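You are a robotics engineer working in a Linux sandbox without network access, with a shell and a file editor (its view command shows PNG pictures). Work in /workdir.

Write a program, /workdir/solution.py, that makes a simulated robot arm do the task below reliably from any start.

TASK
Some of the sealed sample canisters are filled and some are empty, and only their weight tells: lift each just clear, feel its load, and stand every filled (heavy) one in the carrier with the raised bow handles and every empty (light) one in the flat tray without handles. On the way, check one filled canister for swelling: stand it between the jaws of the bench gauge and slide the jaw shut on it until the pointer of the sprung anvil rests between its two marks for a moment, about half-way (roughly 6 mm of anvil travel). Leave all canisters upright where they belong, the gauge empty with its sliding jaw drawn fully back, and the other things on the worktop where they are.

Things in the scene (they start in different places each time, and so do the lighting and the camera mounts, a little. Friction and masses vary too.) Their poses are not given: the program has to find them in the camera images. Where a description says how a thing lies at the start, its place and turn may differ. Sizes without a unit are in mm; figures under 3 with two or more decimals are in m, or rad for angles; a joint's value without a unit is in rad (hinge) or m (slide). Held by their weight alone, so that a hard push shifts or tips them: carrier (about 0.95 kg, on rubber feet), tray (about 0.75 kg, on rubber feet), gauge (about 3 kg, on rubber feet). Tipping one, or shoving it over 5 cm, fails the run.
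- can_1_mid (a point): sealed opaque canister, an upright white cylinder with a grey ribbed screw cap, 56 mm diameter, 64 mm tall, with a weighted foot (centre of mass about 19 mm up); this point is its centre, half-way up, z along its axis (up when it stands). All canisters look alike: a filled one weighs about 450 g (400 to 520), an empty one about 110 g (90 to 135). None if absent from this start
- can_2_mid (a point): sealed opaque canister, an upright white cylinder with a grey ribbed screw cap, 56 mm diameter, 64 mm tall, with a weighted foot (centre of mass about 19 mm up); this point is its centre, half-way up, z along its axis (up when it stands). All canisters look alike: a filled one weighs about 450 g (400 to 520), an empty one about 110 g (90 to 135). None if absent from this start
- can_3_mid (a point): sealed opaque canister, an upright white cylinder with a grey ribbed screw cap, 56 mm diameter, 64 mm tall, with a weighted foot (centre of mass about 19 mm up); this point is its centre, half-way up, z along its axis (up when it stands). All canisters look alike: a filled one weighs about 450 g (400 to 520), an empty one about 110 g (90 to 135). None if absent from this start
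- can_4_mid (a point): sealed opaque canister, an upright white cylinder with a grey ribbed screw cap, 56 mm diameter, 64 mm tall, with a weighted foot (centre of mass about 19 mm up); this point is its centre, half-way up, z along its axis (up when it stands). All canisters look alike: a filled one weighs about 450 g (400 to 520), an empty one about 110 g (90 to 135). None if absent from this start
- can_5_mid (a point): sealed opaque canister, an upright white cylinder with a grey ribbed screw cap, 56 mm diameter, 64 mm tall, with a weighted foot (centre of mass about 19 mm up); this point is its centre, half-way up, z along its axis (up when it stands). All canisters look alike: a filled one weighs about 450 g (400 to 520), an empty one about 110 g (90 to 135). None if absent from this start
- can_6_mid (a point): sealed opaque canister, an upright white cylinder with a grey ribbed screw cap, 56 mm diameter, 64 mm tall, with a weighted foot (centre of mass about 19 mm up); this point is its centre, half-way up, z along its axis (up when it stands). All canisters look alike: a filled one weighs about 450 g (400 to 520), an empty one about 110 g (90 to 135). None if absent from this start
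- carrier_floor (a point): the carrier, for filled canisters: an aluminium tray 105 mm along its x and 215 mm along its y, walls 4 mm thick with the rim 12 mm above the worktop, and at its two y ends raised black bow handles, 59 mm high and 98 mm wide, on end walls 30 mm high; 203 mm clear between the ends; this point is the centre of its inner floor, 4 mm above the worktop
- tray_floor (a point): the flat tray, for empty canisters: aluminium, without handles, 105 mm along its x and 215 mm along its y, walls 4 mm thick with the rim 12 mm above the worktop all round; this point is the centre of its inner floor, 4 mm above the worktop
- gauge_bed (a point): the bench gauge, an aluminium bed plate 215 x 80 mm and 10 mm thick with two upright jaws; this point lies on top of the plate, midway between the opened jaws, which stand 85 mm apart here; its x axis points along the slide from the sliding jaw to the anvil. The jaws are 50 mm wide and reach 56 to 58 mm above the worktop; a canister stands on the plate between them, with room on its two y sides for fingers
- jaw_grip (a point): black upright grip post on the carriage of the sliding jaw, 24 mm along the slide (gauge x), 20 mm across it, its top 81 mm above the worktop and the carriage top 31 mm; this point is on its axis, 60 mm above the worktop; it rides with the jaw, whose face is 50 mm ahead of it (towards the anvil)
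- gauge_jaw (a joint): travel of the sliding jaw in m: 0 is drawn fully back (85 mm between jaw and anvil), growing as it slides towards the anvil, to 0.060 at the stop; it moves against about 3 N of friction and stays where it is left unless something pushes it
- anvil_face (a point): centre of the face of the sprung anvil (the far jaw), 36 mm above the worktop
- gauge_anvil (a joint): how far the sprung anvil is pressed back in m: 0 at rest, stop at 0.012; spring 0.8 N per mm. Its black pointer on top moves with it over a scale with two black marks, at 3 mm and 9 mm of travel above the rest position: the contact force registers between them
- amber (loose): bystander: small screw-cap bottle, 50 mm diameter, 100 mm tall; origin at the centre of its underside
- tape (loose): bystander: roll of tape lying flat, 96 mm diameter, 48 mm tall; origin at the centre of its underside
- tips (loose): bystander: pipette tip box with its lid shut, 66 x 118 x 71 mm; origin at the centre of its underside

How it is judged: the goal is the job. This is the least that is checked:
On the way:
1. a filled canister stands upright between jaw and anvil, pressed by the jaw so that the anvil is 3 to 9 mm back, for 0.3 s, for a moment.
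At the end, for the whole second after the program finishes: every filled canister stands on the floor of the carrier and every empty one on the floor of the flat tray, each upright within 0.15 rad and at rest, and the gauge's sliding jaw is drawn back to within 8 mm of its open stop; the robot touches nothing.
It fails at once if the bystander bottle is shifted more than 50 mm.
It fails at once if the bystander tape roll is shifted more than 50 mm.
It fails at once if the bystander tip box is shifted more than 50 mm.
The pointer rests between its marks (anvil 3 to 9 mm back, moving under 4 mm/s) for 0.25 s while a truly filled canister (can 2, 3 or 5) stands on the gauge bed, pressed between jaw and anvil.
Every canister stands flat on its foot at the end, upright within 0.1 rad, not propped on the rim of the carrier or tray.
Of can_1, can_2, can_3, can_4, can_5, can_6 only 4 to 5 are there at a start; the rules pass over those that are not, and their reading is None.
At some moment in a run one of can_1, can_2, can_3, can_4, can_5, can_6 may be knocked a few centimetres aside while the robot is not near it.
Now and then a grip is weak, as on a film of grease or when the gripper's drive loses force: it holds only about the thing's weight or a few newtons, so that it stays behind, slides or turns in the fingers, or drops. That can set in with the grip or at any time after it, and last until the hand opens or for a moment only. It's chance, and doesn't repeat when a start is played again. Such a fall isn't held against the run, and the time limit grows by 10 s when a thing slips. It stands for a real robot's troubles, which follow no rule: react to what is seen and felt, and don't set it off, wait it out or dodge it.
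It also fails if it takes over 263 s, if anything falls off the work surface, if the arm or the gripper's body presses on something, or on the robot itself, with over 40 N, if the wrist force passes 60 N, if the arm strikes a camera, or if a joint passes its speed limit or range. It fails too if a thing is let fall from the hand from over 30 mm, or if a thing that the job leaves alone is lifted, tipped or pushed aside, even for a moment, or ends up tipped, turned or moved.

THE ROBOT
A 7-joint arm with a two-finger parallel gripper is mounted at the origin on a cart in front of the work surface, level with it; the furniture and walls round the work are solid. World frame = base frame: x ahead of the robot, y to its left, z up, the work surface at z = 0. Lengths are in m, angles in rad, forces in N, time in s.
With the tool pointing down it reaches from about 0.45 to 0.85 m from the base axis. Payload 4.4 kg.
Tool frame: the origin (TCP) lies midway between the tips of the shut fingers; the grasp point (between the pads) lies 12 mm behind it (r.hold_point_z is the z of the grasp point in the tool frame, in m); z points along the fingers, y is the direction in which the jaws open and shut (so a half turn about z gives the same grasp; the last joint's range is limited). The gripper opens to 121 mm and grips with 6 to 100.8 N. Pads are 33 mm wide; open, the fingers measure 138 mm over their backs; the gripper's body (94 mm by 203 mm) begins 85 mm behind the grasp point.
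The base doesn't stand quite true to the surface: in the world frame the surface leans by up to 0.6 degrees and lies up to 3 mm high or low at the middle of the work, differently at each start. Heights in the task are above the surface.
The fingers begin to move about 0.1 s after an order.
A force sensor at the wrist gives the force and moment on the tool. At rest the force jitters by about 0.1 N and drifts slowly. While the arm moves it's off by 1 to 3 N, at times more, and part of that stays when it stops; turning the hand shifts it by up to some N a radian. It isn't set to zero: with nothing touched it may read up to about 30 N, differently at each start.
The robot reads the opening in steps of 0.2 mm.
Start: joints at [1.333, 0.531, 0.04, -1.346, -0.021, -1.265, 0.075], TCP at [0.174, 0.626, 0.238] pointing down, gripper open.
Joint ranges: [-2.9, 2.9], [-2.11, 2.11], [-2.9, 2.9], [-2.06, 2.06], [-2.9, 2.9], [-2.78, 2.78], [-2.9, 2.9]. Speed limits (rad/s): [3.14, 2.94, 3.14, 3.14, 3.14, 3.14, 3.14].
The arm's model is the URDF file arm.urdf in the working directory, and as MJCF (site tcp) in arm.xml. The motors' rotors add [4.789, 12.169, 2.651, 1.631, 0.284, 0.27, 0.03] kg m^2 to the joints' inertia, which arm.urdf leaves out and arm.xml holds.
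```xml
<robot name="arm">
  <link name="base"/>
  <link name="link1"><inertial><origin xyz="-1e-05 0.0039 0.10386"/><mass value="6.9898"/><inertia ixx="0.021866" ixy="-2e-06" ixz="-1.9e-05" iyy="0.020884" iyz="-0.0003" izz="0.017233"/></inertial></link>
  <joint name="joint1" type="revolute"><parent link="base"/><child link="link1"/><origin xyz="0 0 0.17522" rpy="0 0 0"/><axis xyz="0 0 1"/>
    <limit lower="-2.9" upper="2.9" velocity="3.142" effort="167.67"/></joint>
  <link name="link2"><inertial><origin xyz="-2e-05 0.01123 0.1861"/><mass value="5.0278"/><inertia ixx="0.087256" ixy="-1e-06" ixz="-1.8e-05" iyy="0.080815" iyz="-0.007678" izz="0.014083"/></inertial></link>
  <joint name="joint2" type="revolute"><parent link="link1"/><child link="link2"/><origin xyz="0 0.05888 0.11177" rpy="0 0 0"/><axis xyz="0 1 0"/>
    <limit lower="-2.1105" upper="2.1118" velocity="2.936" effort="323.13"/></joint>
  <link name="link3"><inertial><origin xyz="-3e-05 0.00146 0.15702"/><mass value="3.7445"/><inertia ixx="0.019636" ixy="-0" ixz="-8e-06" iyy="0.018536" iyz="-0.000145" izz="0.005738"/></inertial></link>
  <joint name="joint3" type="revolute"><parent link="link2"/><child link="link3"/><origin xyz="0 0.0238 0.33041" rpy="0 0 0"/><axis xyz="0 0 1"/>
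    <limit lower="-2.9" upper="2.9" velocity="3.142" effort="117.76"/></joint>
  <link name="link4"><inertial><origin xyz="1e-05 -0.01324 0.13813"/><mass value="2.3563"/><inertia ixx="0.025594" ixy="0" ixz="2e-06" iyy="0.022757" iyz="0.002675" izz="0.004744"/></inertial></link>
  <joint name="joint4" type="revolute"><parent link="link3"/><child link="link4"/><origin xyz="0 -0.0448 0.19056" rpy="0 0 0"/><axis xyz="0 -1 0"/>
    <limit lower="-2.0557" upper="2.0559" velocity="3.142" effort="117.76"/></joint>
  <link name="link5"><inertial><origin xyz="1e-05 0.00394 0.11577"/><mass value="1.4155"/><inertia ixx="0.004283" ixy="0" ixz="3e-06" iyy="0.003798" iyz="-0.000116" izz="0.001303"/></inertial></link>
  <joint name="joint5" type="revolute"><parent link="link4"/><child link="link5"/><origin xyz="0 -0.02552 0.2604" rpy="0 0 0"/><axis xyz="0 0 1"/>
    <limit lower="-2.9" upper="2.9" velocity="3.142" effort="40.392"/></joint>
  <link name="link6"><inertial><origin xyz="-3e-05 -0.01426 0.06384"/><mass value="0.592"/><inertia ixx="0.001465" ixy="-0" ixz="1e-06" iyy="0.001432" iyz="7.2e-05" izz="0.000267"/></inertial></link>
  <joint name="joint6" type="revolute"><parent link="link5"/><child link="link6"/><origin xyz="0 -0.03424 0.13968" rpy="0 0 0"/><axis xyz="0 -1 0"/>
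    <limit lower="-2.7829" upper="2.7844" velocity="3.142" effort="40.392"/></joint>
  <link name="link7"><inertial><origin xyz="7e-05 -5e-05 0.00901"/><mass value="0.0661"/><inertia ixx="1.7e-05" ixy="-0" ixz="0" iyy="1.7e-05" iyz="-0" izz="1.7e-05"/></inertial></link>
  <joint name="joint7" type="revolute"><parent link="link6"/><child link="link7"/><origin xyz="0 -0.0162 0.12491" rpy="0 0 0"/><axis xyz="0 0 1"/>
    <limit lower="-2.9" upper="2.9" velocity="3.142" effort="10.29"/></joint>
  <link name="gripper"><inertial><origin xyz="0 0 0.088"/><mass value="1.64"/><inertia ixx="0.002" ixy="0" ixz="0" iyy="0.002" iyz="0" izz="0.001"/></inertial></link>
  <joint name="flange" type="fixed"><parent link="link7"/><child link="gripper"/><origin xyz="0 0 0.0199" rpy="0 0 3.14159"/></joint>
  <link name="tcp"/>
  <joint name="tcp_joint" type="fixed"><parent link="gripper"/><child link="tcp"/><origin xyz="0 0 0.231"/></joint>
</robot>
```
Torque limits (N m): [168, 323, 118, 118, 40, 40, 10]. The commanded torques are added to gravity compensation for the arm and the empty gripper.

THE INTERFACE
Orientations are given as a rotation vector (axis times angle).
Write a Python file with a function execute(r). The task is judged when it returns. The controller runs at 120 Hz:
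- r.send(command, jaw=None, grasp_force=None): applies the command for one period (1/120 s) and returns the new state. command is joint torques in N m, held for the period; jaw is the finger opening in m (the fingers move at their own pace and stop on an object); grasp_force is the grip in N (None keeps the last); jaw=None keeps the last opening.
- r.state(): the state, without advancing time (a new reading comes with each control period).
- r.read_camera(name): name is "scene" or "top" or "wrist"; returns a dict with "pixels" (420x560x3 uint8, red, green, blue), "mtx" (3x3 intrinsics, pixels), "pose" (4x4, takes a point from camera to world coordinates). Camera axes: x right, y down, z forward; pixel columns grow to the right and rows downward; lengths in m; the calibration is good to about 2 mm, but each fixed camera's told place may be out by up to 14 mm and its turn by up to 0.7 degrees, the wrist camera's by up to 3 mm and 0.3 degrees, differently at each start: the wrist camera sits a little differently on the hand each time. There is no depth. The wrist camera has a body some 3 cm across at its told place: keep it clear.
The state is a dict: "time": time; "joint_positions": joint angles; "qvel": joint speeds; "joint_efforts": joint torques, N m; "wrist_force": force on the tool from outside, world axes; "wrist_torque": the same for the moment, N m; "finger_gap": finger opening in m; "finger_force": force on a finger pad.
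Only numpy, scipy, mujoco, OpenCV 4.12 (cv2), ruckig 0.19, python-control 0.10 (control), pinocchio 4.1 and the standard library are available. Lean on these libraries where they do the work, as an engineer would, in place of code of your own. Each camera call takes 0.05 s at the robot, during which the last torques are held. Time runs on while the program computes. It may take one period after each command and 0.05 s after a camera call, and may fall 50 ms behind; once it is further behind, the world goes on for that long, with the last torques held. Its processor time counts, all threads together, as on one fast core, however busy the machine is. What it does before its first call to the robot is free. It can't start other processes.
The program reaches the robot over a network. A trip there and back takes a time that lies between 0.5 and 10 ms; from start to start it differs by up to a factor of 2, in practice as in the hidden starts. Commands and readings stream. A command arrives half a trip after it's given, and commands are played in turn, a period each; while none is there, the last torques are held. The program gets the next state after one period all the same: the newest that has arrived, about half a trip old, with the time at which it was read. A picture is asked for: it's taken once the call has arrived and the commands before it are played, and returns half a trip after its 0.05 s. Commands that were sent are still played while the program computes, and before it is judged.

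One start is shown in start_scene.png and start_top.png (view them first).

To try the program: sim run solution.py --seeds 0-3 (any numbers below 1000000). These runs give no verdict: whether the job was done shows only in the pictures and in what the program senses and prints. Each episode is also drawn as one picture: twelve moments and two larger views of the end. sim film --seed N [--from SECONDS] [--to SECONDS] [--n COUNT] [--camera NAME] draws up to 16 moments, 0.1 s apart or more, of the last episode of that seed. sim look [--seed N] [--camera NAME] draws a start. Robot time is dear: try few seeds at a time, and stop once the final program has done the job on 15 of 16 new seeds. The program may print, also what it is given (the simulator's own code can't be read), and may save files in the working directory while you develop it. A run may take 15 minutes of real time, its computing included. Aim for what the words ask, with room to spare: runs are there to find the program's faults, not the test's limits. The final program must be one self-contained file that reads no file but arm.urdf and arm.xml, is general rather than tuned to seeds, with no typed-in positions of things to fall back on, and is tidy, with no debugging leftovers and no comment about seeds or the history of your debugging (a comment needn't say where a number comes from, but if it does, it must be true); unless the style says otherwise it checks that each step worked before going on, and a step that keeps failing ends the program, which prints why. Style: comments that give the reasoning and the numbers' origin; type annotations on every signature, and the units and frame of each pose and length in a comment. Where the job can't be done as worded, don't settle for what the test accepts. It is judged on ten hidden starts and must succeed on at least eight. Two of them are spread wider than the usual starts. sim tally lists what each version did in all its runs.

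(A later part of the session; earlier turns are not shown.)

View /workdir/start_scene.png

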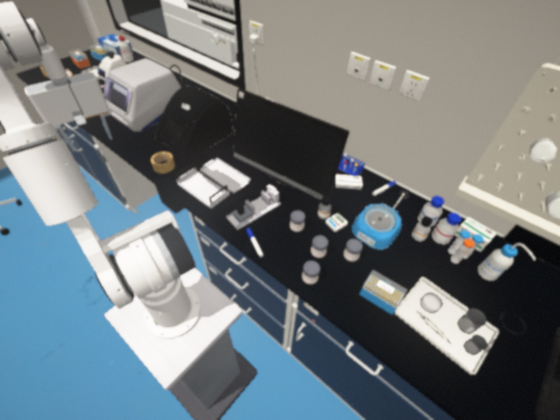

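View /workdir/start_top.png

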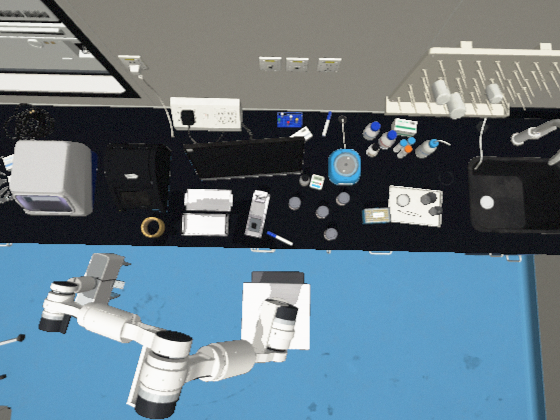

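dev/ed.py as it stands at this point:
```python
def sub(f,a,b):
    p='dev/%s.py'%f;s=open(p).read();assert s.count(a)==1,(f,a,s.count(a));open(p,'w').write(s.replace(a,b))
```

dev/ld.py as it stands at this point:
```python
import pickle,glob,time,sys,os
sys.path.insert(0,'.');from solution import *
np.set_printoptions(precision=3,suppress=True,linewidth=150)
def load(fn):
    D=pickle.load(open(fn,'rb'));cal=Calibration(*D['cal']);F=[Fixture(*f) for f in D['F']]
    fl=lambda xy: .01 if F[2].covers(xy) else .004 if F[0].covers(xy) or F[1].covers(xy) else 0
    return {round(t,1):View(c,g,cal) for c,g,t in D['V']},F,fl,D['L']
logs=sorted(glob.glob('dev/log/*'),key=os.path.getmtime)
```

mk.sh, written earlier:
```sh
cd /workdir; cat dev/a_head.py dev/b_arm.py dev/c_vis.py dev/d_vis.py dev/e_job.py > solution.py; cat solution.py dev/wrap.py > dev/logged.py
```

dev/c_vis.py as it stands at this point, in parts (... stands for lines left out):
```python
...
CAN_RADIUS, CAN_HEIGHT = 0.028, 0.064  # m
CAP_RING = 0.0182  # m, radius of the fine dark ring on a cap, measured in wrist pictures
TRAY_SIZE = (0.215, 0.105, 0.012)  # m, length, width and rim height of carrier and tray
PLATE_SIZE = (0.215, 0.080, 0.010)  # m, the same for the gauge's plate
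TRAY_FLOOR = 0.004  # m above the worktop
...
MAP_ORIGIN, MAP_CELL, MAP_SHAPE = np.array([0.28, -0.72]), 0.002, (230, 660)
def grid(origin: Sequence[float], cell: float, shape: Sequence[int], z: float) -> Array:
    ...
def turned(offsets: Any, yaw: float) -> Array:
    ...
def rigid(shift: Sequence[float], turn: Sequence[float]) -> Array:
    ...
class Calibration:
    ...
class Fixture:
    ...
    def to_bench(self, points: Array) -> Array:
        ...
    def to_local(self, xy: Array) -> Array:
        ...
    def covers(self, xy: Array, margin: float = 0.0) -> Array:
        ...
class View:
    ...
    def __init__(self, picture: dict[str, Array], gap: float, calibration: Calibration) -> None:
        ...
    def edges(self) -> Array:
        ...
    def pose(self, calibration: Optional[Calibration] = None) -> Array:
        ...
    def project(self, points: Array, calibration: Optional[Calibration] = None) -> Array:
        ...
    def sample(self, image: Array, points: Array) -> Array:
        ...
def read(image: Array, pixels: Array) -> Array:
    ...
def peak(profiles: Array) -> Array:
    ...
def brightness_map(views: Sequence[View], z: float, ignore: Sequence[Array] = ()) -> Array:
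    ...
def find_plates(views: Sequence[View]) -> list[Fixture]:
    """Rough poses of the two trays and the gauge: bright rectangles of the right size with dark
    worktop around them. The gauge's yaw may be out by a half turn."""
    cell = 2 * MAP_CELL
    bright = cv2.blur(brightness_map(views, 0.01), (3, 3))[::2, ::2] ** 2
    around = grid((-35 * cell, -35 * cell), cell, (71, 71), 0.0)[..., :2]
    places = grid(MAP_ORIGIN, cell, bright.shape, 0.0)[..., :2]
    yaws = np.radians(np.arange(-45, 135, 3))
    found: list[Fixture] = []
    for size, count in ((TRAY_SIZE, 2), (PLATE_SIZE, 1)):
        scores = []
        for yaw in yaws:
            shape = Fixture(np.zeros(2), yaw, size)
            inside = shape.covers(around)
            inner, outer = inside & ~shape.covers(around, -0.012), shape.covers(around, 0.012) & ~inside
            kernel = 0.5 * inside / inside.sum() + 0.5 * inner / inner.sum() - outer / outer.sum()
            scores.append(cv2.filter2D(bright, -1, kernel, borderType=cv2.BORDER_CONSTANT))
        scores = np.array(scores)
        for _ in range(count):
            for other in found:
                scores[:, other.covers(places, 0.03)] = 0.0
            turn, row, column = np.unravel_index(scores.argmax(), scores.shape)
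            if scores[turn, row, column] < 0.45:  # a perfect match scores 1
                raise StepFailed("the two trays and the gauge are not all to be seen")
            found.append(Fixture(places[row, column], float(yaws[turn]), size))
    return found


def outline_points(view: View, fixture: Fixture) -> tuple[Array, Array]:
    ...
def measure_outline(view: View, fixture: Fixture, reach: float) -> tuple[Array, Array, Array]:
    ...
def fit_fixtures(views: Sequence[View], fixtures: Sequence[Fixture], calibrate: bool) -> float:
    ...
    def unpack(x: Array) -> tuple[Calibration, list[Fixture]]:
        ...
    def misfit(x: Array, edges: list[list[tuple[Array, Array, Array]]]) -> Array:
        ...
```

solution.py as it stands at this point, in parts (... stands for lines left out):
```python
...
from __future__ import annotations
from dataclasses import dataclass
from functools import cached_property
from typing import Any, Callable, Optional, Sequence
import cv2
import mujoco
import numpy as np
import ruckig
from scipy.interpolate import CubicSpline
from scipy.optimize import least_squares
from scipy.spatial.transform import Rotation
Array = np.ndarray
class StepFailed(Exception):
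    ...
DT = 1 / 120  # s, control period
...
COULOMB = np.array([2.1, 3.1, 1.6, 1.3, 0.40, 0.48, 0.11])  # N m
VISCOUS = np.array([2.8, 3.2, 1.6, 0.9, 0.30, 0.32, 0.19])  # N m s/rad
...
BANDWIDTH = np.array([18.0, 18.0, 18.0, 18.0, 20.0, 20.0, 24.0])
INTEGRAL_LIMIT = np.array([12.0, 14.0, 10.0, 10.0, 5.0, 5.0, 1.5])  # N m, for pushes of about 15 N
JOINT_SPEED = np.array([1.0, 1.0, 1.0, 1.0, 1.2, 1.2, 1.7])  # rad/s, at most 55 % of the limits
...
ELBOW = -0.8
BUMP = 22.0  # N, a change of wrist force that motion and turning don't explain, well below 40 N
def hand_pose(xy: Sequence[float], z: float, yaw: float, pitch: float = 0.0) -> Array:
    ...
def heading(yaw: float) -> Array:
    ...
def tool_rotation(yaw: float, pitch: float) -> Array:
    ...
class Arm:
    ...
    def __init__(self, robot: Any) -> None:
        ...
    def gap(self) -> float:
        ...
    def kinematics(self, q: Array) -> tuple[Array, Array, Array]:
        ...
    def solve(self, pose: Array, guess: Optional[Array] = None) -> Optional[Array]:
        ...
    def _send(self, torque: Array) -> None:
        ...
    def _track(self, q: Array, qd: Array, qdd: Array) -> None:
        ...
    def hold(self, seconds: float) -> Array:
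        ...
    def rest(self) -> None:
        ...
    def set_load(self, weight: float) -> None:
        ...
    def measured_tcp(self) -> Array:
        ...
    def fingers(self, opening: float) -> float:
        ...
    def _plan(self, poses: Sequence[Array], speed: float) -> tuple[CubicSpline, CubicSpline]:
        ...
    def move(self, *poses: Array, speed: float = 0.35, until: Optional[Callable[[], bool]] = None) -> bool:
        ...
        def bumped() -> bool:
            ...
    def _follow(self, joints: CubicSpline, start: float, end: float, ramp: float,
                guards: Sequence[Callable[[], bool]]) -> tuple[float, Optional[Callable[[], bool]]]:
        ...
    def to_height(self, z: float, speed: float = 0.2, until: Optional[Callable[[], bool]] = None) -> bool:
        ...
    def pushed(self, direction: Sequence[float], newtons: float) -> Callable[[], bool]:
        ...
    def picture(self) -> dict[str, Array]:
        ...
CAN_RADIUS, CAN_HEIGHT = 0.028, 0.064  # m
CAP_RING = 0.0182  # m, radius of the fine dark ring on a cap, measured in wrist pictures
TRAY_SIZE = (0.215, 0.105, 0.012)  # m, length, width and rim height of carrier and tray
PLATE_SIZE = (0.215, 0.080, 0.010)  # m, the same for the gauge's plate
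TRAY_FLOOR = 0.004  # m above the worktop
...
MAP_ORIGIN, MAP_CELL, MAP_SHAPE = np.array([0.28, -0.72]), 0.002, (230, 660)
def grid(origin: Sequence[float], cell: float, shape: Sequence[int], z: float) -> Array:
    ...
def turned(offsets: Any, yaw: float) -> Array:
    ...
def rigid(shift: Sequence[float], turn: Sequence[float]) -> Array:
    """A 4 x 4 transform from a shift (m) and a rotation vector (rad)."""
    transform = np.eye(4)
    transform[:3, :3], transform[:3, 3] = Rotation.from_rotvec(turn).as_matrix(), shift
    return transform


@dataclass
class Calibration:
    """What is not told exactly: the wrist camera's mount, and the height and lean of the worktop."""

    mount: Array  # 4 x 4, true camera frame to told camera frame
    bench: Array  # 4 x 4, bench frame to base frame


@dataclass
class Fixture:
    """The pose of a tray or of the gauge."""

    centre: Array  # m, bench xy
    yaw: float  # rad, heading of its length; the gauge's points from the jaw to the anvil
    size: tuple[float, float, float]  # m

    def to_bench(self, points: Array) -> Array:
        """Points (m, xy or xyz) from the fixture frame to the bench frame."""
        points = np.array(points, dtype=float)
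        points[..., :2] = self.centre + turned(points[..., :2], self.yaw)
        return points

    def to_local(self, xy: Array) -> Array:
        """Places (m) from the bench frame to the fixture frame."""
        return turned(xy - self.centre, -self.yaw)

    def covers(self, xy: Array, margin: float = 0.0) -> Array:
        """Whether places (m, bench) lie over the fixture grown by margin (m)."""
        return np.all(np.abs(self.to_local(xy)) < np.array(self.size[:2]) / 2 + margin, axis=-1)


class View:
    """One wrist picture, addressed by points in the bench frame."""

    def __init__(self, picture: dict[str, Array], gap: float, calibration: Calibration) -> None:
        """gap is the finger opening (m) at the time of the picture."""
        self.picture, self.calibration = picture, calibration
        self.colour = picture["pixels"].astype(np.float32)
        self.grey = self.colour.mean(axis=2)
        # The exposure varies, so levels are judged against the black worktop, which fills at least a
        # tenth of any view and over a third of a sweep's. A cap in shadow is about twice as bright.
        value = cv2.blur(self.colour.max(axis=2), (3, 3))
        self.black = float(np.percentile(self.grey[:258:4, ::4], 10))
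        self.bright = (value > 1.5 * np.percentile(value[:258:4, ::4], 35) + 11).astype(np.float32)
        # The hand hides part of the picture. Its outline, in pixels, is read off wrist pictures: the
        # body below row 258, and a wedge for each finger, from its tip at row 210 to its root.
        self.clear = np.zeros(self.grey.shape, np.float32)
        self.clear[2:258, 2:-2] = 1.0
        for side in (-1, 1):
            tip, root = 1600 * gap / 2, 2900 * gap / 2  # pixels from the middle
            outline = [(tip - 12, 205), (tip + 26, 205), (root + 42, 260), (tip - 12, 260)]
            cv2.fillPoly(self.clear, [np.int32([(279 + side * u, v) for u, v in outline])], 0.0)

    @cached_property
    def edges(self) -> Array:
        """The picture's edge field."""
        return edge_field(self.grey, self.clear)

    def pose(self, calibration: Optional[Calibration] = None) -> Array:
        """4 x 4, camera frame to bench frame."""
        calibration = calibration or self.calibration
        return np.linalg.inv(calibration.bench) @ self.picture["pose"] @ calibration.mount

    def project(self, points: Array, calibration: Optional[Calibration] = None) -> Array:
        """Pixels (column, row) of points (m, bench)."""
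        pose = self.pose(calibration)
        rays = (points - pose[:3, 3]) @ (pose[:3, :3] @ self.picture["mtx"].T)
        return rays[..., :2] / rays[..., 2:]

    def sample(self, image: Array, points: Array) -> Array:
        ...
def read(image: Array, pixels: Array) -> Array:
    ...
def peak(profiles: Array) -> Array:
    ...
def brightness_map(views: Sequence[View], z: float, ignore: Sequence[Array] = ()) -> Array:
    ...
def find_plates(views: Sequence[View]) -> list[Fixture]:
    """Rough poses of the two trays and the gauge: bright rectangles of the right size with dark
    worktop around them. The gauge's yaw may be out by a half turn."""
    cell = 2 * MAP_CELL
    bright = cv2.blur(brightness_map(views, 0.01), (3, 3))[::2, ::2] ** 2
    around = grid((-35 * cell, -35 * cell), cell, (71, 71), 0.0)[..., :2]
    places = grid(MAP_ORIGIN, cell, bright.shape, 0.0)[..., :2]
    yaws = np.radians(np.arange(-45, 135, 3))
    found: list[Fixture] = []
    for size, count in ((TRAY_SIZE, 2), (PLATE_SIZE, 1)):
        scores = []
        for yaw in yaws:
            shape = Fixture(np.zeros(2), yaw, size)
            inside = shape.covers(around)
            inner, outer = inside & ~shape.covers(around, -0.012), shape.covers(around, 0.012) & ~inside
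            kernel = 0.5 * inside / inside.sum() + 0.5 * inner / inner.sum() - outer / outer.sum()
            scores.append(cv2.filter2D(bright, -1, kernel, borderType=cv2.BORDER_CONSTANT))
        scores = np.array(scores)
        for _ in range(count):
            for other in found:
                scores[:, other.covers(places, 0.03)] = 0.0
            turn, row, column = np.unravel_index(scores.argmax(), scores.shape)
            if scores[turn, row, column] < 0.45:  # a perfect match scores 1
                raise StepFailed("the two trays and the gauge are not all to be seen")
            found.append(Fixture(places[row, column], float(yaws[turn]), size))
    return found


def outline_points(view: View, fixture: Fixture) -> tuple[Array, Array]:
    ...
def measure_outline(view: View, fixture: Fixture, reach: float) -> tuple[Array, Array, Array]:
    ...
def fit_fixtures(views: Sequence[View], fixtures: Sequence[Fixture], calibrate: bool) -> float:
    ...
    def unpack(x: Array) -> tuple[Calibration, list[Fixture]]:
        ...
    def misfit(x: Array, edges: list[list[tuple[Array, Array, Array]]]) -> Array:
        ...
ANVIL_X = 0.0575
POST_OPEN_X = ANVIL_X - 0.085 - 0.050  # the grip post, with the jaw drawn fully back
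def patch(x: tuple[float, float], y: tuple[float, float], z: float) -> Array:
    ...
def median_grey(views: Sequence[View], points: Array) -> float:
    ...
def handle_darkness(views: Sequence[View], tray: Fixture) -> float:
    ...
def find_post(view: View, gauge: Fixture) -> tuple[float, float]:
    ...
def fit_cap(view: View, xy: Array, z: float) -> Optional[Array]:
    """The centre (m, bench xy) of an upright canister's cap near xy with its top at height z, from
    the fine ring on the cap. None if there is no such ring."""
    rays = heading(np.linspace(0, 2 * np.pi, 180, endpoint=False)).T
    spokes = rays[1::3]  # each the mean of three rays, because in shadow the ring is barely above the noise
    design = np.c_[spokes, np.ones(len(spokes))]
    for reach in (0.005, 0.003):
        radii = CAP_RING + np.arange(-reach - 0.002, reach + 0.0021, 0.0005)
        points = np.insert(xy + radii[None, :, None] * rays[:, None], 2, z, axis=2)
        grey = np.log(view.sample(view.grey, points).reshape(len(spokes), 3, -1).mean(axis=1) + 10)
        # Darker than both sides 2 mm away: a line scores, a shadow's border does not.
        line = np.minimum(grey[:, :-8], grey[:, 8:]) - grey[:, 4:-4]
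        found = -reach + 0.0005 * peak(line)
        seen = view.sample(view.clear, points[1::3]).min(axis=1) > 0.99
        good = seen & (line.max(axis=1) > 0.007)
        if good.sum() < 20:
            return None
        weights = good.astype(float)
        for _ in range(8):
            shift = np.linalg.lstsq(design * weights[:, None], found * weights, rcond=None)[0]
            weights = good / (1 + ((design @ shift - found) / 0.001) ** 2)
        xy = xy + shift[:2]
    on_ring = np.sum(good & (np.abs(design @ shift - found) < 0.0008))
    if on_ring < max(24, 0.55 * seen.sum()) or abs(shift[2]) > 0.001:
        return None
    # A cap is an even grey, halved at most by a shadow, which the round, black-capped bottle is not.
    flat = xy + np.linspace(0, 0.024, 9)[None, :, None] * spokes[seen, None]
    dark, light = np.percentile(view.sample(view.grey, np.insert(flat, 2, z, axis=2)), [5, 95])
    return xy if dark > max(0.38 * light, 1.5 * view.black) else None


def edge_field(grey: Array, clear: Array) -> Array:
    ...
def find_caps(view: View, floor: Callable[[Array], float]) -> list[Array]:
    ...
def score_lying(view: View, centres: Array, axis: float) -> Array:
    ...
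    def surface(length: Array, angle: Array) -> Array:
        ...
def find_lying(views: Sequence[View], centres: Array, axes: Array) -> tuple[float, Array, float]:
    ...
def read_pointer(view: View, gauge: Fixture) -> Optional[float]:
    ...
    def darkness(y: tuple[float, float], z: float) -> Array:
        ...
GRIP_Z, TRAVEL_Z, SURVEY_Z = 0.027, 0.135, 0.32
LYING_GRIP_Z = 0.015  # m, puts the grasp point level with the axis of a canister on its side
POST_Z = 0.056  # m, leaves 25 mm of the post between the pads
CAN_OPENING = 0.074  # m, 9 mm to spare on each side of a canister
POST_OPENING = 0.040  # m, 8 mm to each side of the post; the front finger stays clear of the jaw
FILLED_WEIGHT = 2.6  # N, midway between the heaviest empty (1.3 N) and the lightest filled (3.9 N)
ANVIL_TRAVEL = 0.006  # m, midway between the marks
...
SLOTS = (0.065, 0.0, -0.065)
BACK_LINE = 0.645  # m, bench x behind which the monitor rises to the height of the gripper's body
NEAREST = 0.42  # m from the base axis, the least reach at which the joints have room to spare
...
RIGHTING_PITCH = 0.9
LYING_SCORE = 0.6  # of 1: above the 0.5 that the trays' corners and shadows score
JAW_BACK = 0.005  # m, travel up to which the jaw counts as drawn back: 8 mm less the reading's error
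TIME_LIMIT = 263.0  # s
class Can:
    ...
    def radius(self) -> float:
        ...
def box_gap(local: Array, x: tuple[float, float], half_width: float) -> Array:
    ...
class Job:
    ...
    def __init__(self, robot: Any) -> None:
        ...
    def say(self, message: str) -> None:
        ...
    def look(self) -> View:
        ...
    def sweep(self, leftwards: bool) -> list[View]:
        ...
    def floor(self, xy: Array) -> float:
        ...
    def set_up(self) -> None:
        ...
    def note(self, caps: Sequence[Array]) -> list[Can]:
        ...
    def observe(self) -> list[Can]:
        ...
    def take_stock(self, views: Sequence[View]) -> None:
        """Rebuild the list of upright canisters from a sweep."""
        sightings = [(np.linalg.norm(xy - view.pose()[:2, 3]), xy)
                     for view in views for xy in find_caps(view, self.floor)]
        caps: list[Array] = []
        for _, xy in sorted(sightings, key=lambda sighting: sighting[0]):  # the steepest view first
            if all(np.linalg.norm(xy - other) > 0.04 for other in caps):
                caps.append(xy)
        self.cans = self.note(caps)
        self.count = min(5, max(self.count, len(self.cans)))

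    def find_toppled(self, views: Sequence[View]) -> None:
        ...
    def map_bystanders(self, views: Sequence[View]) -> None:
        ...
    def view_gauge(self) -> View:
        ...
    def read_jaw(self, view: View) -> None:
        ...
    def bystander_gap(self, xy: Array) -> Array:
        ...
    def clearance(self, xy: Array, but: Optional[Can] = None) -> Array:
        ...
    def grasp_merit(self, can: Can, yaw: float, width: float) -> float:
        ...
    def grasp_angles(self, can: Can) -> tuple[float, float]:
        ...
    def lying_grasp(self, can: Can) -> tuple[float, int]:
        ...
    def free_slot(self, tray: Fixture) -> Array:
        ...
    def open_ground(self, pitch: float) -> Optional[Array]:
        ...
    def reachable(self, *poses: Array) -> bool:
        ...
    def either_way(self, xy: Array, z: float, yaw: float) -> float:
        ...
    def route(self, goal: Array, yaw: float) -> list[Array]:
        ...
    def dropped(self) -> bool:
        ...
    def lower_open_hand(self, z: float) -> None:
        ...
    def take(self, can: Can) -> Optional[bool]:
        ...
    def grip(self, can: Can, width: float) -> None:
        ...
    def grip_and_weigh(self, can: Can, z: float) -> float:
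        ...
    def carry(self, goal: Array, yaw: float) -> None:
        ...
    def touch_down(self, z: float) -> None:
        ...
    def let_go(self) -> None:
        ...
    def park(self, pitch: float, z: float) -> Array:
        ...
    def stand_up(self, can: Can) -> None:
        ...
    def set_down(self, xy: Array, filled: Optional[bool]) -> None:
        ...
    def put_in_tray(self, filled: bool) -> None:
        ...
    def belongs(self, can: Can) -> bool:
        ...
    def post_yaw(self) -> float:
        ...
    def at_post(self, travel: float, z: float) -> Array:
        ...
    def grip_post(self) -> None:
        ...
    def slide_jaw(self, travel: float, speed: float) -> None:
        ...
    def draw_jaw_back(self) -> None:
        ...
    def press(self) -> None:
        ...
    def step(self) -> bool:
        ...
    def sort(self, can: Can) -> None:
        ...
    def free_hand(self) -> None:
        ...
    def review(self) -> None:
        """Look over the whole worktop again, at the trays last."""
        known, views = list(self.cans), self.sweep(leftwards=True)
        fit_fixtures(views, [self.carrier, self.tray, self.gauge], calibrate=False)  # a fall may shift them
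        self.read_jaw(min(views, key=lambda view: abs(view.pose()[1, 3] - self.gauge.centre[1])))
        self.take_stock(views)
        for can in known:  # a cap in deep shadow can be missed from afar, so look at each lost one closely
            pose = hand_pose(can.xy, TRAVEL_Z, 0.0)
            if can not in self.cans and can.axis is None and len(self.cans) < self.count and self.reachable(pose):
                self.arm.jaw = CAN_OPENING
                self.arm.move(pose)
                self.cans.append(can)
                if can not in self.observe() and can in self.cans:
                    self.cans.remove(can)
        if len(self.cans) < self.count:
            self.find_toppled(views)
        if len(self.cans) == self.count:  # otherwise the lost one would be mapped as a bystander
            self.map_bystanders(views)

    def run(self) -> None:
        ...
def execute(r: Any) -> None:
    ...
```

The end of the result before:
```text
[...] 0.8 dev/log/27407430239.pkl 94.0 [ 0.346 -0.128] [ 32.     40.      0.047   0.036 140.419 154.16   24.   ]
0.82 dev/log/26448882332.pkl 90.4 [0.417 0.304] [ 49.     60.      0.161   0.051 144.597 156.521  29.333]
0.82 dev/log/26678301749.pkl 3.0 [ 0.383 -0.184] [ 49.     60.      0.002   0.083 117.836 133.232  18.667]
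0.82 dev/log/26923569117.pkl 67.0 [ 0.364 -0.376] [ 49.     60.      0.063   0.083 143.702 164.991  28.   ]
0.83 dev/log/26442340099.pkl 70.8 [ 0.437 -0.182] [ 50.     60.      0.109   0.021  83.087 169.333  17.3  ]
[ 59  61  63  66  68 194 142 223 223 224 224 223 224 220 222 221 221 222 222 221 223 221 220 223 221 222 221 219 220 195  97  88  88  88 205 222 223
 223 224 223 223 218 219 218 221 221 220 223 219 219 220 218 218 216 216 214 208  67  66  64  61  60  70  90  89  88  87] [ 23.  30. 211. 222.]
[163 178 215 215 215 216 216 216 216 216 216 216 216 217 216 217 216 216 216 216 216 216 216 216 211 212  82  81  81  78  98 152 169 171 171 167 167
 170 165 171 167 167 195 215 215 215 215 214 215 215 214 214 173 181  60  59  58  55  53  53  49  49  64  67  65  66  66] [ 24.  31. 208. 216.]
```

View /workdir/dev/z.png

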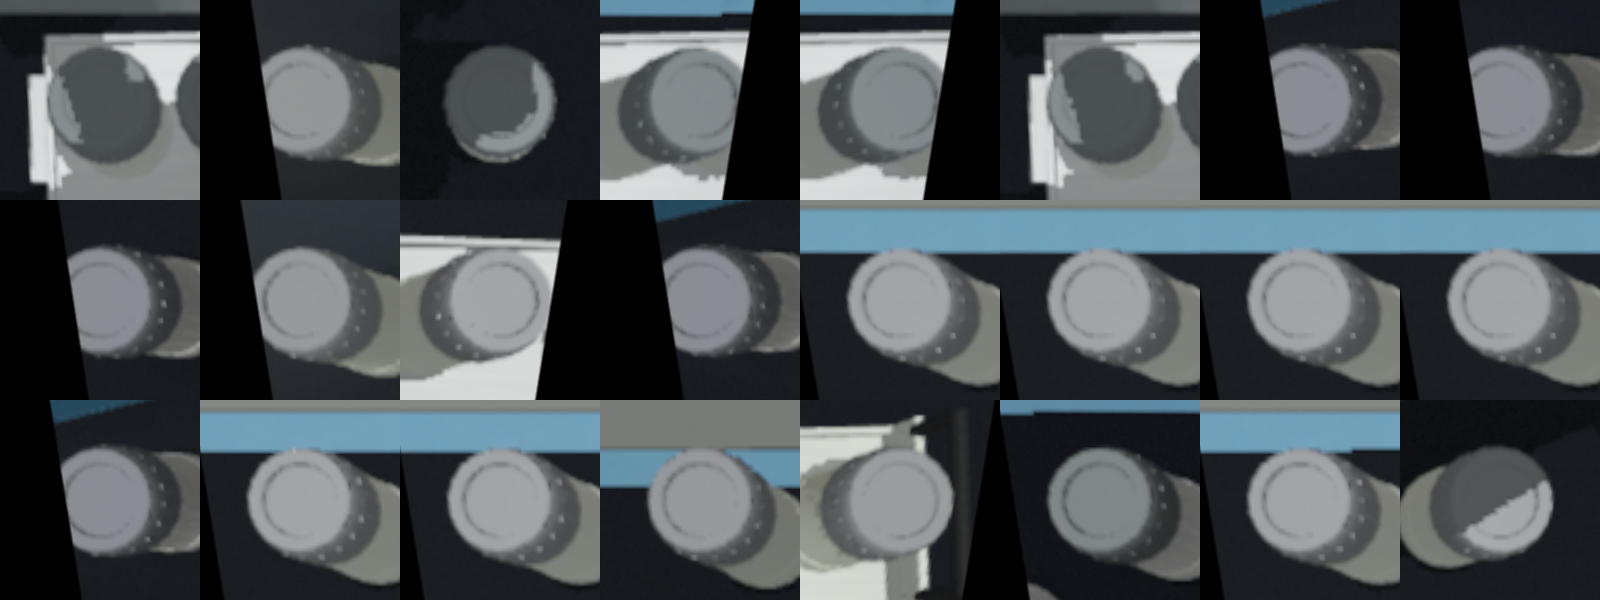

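```bash
cd /workdir; python - <<'E'
import sys;sys.path.insert(0,'dev')
from ed import sub
sub('c_vis','''        value = cv2.blur(self.colour.max(axis=2), (3, 3))
        self.black = float(np.percentile(self.grey[:258:4, ::4], 10))
        self.bright = (value > 1.5 * np.percentile(value[:258:4, ::4], 35) + 11).astype(np.float32)
''','''        self.black = float(np.percentile(self.grey[:258:4, ::4], 10))
''')
sub('c_vis','''        # The exposure varies, so levels are judged against the black worktop, which fills at least a
        # tenth of any view and over a third of a sweep's. A cap in shadow is about twice as bright.
''','''        # The exposure varies, so levels are judged against the black worktop: a tenth of a view or more.
''')
sub('c_vis','''    @cached_property
    def edges''','''    @cached_property
    def bright(self) -> Array:
        """1 where a sweep's view, over a third of which is worktop, shows something else. A cap in
        shadow is about twice as bright as the worktop, and glare adds up to a third of what is near."""
        value = cv2.blur(self.colour.max(axis=2), (3, 3))
        worktop = np.percentile(value[:258:4, ::4], 35)
        glare = 0.33 * np.maximum(cv2.GaussianBlur(value, (0, 0), 12) - worktop, 0.0)
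        return (value > 1.4 * worktop + 10 + glare).astype(np.float32)

    @cached_property
    def edges''')
sub('d_vis','max(24, 0.55 * seen.sum()) or abs(shift[2]) > 0.001','max(26, 0.62 * seen.sum()) or abs(shift[2]) > 0.0007')
sub('e_job','''        self.count = min(5, max(self.count, len(self.cans)))
''','''        # One sighting may be a chance pattern. It earns a close look, but only two raise the count.
        sure = sum(sum(np.linalg.norm(cap - xy) < 0.005 for _, xy in sightings) > 1 for cap in caps)
        self.count = min(5, max(self.count, int(sure)))
''')
sub('e_job','len(self.cans) == self.count:','len(self.cans) >= self.count:')
E
sh dev/mk.sh; cat > dev/t10.py <<'E'
from ld import *
import solution,inspect
src=inspect.getsource(solution.find_plates).replace("            found.append(","            D.append(round(float(scores.max()),2))\n            found.append(").replace("    return found","    for o in found: scores[:, o.covers(places, 0.03)] = 0.0\n    D.append(round(float(scores.max()),2))\n    return found")
solution.D=D=[];exec(src,solution.__dict__)
class R:
    def state(s): return dict(time=0,joint_positions=np.array([1.333, 0.531, 0.04, -1.346, -0.021, -1.265, 0.075]),finger_gap=.12,wrist_force=np.zeros(3),qvel=np.zeros(7))
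ims=[];seen=set();rng=np.random.default_rng(0)
for fn in logs[1:]:
    Z=pickle.load(open(fn,'rb'));key=round(Z['V'][0][0]['mtx'][0,0],3),round(Z['V'][0][0]['mtx'][0,2],3)
    if key in seen: continue
    seen.add(key);print(fn)
    for gain,bloom,noise in ((1,0,0),(1,.12,0),(.6,0,2),(1.3,0,0)):
        j=Job(R());vs=[]
        for c,g,t in Z['V'][:7]:
            c=dict(c);p=c['pixels'].astype('f4');c['pixels']=np.clip(gain*p+bloom*cv2.GaussianBlur(p*(p>150),(0,0),14)+noise*rng.normal(size=p.shape),0,255).astype('u1');vs.append(View(c,g,j.calibration))
        D.clear()
        try:
            F=solution.find_plates(vs[:5]);m=fit_fixtures(vs,F,True);j.carrier,j.tray,j.gauge=F;j.take_stock(vs[:5]);j.map_bystanders(vs[:5])
            print('  ',D,round(m,2),np.ravel([f.centre for f in F]),np.array([handle_darkness(vs[:5],f) for f in F[:2]]).round(2),len(j.cans),j.count,np.round(find_post(vs[5],F[2]),3) if len(vs)>5 else '')
            if (gain,bloom)==(1,0): ims.append(np.hstack([brightness_map(vs[:5],.01)*255,np.clip(j.clutter*8000,0,255)])[::-1,::-1])
        except StepFailed as e: print('  ',D,e)
cv2.imwrite('dev/z.png',np.vstack(ims).astype('u1'))
E
python dev/t10.py
```

View /workdir/dev/z.png

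```text
dev/log/26442340099.pkl
   [0.8, 0.75, 0.74, 0.51] 0.15 [0.408 0.357 0.532 0.357 0.506 0.09 ] [ 0.82 -0.02] 4 4 [0.009 0.361]
   [0.79, 0.75, 0.76, 0.52] 0.15 [0.408 0.357 0.532 0.357 0.506 0.09 ] [ 0.8  -0.01] 4 4 [0.009 0.361]
   [0.8, 0.74, 0.72, 0.51] 0.15 [0.408 0.357 0.532 0.357 0.506 0.09 ] [ 0.83 -0.02] 4 4 [0.009 0.36 ]
   [0.79, 0.75, 0.75, 0.51] 0.16 [0.408 0.357 0.532 0.357 0.506 0.09 ] [0.81 0.  ] 4 4 [0.009 0.361]
```

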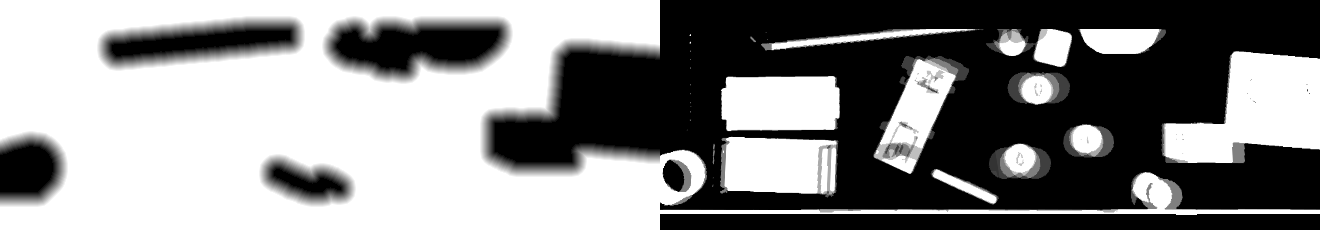

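```bash
cd /workdir; sed -i "s/key=round.*$/key=tuple(Z['V'][0][0]['pose'][:3,3].round(4)\/\/.0007)/" dev/t10.py; sed -i 's/scores.append(cv2.filter2D(bright, -1, kernel, borderType=cv2.BORDER_CONSTANT))/scores.append(cv2.filter2D(bright, -1, kernel, borderType=cv2.BORDER_REPLICATE))/' dev/c_vis.py; sh dev/mk.sh; python dev/t10.py
```

View /workdir/dev/z.png

```text
dev/log/26442340099.pkl
   [0.8, 0.75, 0.74, 0.5] 0.15 [0.408 0.357 0.532 0.357 0.506 0.09 ] [ 0.82 -0.02] 4 4 [0.009 0.361]
   [0.79, 0.75, 0.76, 0.51] 0.15 [0.408 0.357 0.532 0.357 0.506 0.09 ] [ 0.8  -0.01] 4 4 [0.009 0.361]
   [0.8, 0.74, 0.72, 0.49] 0.15 [0.408 0.357 0.532 0.357 0.506 0.09 ] [ 0.83 -0.02] 4 4 [0.009 0.36 ]
   [0.79, 0.75, 0.75, 0.51] 0.16 [0.408 0.357 0.532 0.357 0.506 0.09 ] [0.81 0.  ] 4 4 [0.009 0.361]
dev/log/27816489420.pkl
   [0.76, 0.75, 0.72, 0.46] 0.19 [0.539 0.33  0.418 0.349 0.523 0.13 ] [0.   0.83] 5 5 [0.013 0.316]
   [0.76, 0.76, 0.73, 0.46] 0.19 [0.539 0.33  0.418 0.349 0.523 0.13 ] [0.02 0.8 ] 5 5 [0.013 0.317]
   [0.76, 0.75, 0.71, 0.45] 0.18 [0.54  0.33  0.419 0.347 0.524 0.13 ] [0.   0.83] 5 5 [0.013 0.315]
   [0.76, 0.75, 0.72, 0.46] 0.17 [0.539 0.33  0.418 0.349 0.523 0.13 ] [0.   0.82] 5 5 [0.013 0.315]
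```

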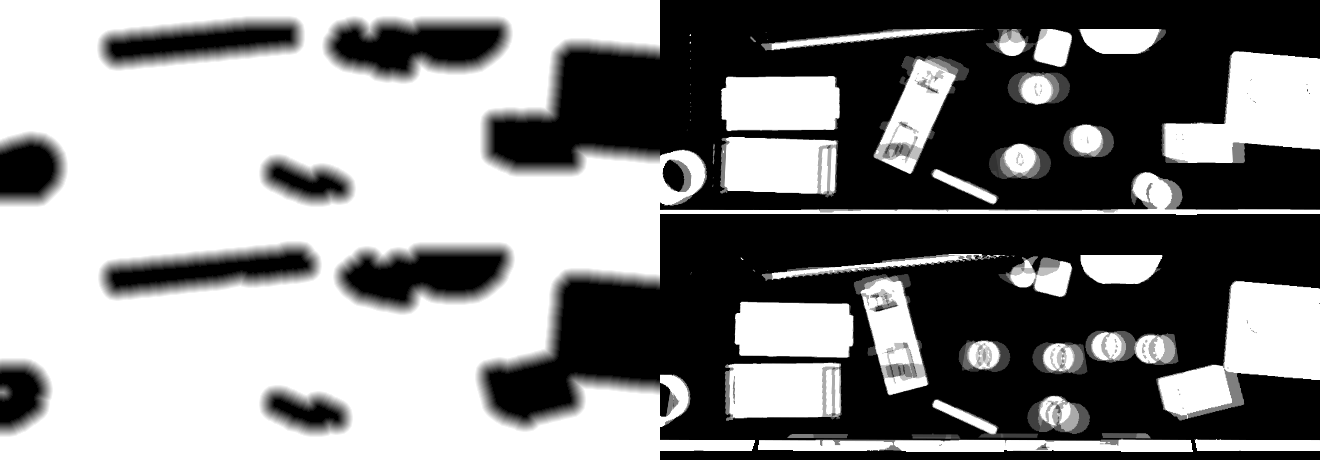

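```bash
cd /workdir; sed -i "s/key=tuple.*$/key=fn/; s/for fn in logs\[1:\]:/for fn in [l for l in logs[1:] if not any(k in l for k in ('267835','269235','274074','278164'))]:/" dev/t10.py; python dev/t10.py
```

View /workdir/dev/z.png

```text
dev/log/26442340099.pkl
   [0.8, 0.75, 0.74, 0.5] 0.15 [0.408 0.357 0.532 0.357 0.506 0.09 ] [ 0.82 -0.02] 4 4 [0.009 0.361]
   [0.79, 0.75, 0.76, 0.51] 0.15 [0.408 0.357 0.532 0.357 0.506 0.09 ] [ 0.8  -0.01] 4 4 [0.009 0.361]
   [0.8, 0.74, 0.72, 0.49] 0.15 [0.408 0.357 0.532 0.357 0.506 0.09 ] [ 0.83 -0.02] 4 4 [0.009 0.36 ]
   [0.79, 0.75, 0.75, 0.51] 0.16 [0.408 0.357 0.532 0.357 0.506 0.09 ] [0.81 0.  ] 4 4 [0.009 0.361]
dev/log/26448882332.pkl
   [0.77, 0.73, 0.71, 0.54] 0.15 [ 0.545  0.27   0.419  0.238  0.519 -0.038] [0.   0.83] 4 4 [0.031 0.447]
   [0.75, 0.71, 0.73, 0.54] 0.14 [ 0.545  0.27   0.419  0.238  0.519 -0.038] [0.01 0.79] 4 4 [0.031 0.451]
   [0.76, 0.73, 0.7, 0.54] 0.15 [ 0.545  0.27   0.419  0.238  0.519 -0.038] [0.   0.83] 4 4 [0.031 0.445]
   [0.75, 0.71, 0.72, 0.54] 0.15 [ 0.545  0.27   0.419  0.237  0.519 -0.038] [0.   0.81] 4 4 [0.031 0.445]
dev/log/26476593463.pkl
   [0.74, 0.74, 0.75, 0.53] 0.14 [0.562 0.216 0.44  0.228 0.532 0.004] [-0.03  0.92] 5 5 [0.024 0.325]
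   [0.74, 0.74, 0.76, 0.53] 0.14 [0.562 0.216 0.44  0.228 0.533 0.004] [-0.01  0.87] 5 5 [0.024 0.337]
   [0.75, 0.75, 0.74, 0.54] 0.15 [0.562 0.216 0.44  0.228 0.532 0.004] [-0.03  0.92] 5 5 [0.024 0.325]
   [0.74, 0.74, 0.75, 0.53] 0.14 [0.44  0.228 0.562 0.216 0.532 0.004] [0.91 0.  ] 5 5 [0.024 0.325]
dev/log/26555527992.pkl
   [0.76, 0.75, 0.72, 0.45] 0.18 [0.539 0.33  0.418 0.35  0.523 0.13 ] [0.  0.8] 5 5 [0.013 0.316]
   [0.76, 0.75, 0.73, 0.44] 0.19 [0.539 0.33  0.418 0.35  0.523 0.13 ] [0.02 0.79] 5 5 [0.013 0.316]
   [0.76, 0.75, 0.71, 0.45] 0.18 [0.418 0.347 0.539 0.33  0.524 0.13 ] [0.82 0.  ] 5 5 [0.013 0.315]
   [0.76, 0.75, 0.72, 0.44] 0.17 [0.539 0.33  0.418 0.35  0.523 0.13 ] [0.  0.8] 5 5 [0.013 0.315]
dev/log/26678301749.pkl
   [0.77, 0.73, 0.73, 0.47] 0.14 [ 0.413  0.254  0.535  0.238  0.541 -0.013] [ 0.87 -0.01] 5 5 [0.032 0.407]
   [0.77, 0.73, 0.73, 0.47] 0.14 [ 0.413  0.254  0.535  0.238  0.541 -0.013] [0.84 0.  ] 5 5 [0.032 0.407]
   [0.78, 0.73, 0.72, 0.47] 0.14 [ 0.413  0.254  0.535  0.238  0.541 -0.013] [ 0.87 -0.01] 5 5 [0.032 0.405]
   [0.77, 0.73, 0.73, 0.48] 0.13 [ 0.413  0.254  0.535  0.238  0.541 -0.013] [0.87 0.  ] 5 5 [0.032 0.419]
dev/log/28385259531.pkl
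   [0.75, 0.75, 0.68, 0.47] 0.18 [ 0.393  0.228  0.517  0.201  0.503 -0.058] [ 0.71 -0.01] 5 5 [0.029 0.7  ]
   [0.74, 0.73, 0.7, 0.47] 0.17 [ 0.517  0.201  0.393  0.228  0.503 -0.058] [-0.    0.69] 5 5 [0.029 0.7  ]
   [0.78, 0.74, 0.67, 0.47] 0.18 [ 0.394  0.235  0.518  0.201  0.504 -0.058] [ 0.51 -0.01] 5 5 [0.029 0.7  ]
   [0.74, 0.74, 0.69, 0.47] 0.18 [ 0.517  0.201  0.393  0.228  0.503 -0.058] [0.   0.68] 5 5 [0.029 0.7  ]
dev/log/28404717996.pkl
   [0.78, 0.75, 0.7, 0.47] 0.22 [ 0.41   0.232  0.536  0.23   0.525 -0.053] [ 0.74 -0.03] 4 4 
   [0.78, 0.75, 0.7, 0.47] 0.22 [ 0.411  0.233  0.537  0.232  0.525 -0.052] [ 0.71 -0.02] 4 4 
   [0.78, 0.75, 0.69, 0.46] 0.27 [ 0.411  0.229  0.537  0.23   0.526 -0.053] [ 0.74 -0.02] 4 4 
   [0.79, 0.75, 0.7, 0.47] 0.2 [ 0.411  0.233  0.536  0.231  0.525 -0.053] [0.72 0.  ] 4 4 
dev/log/28581092342.pkl
   [0.77, 0.75, 0.72, 0.48] 0.13 [0.401 0.374 0.525 0.358 0.517 0.002] [0.06 0.85] 4 4 [0.025 0.339]
   [0.77, 0.75, 0.73, 0.48] 0.14 [0.401 0.374 0.525 0.358 0.517 0.002] [0.06 0.81] 4 4 [0.025 0.354]
   [0.78, 0.75, 0.71, 0.47] 0.14 [0.401 0.374 0.525 0.358 0.517 0.002] [0.06 0.85] 4 4 [0.025 0.338]
   [0.77, 0.75, 0.72, 0.48] 0.14 [0.401 0.374 0.525 0.358 0.517 0.002] [0.02 0.83] 4 4 [0.025 0.349]
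```

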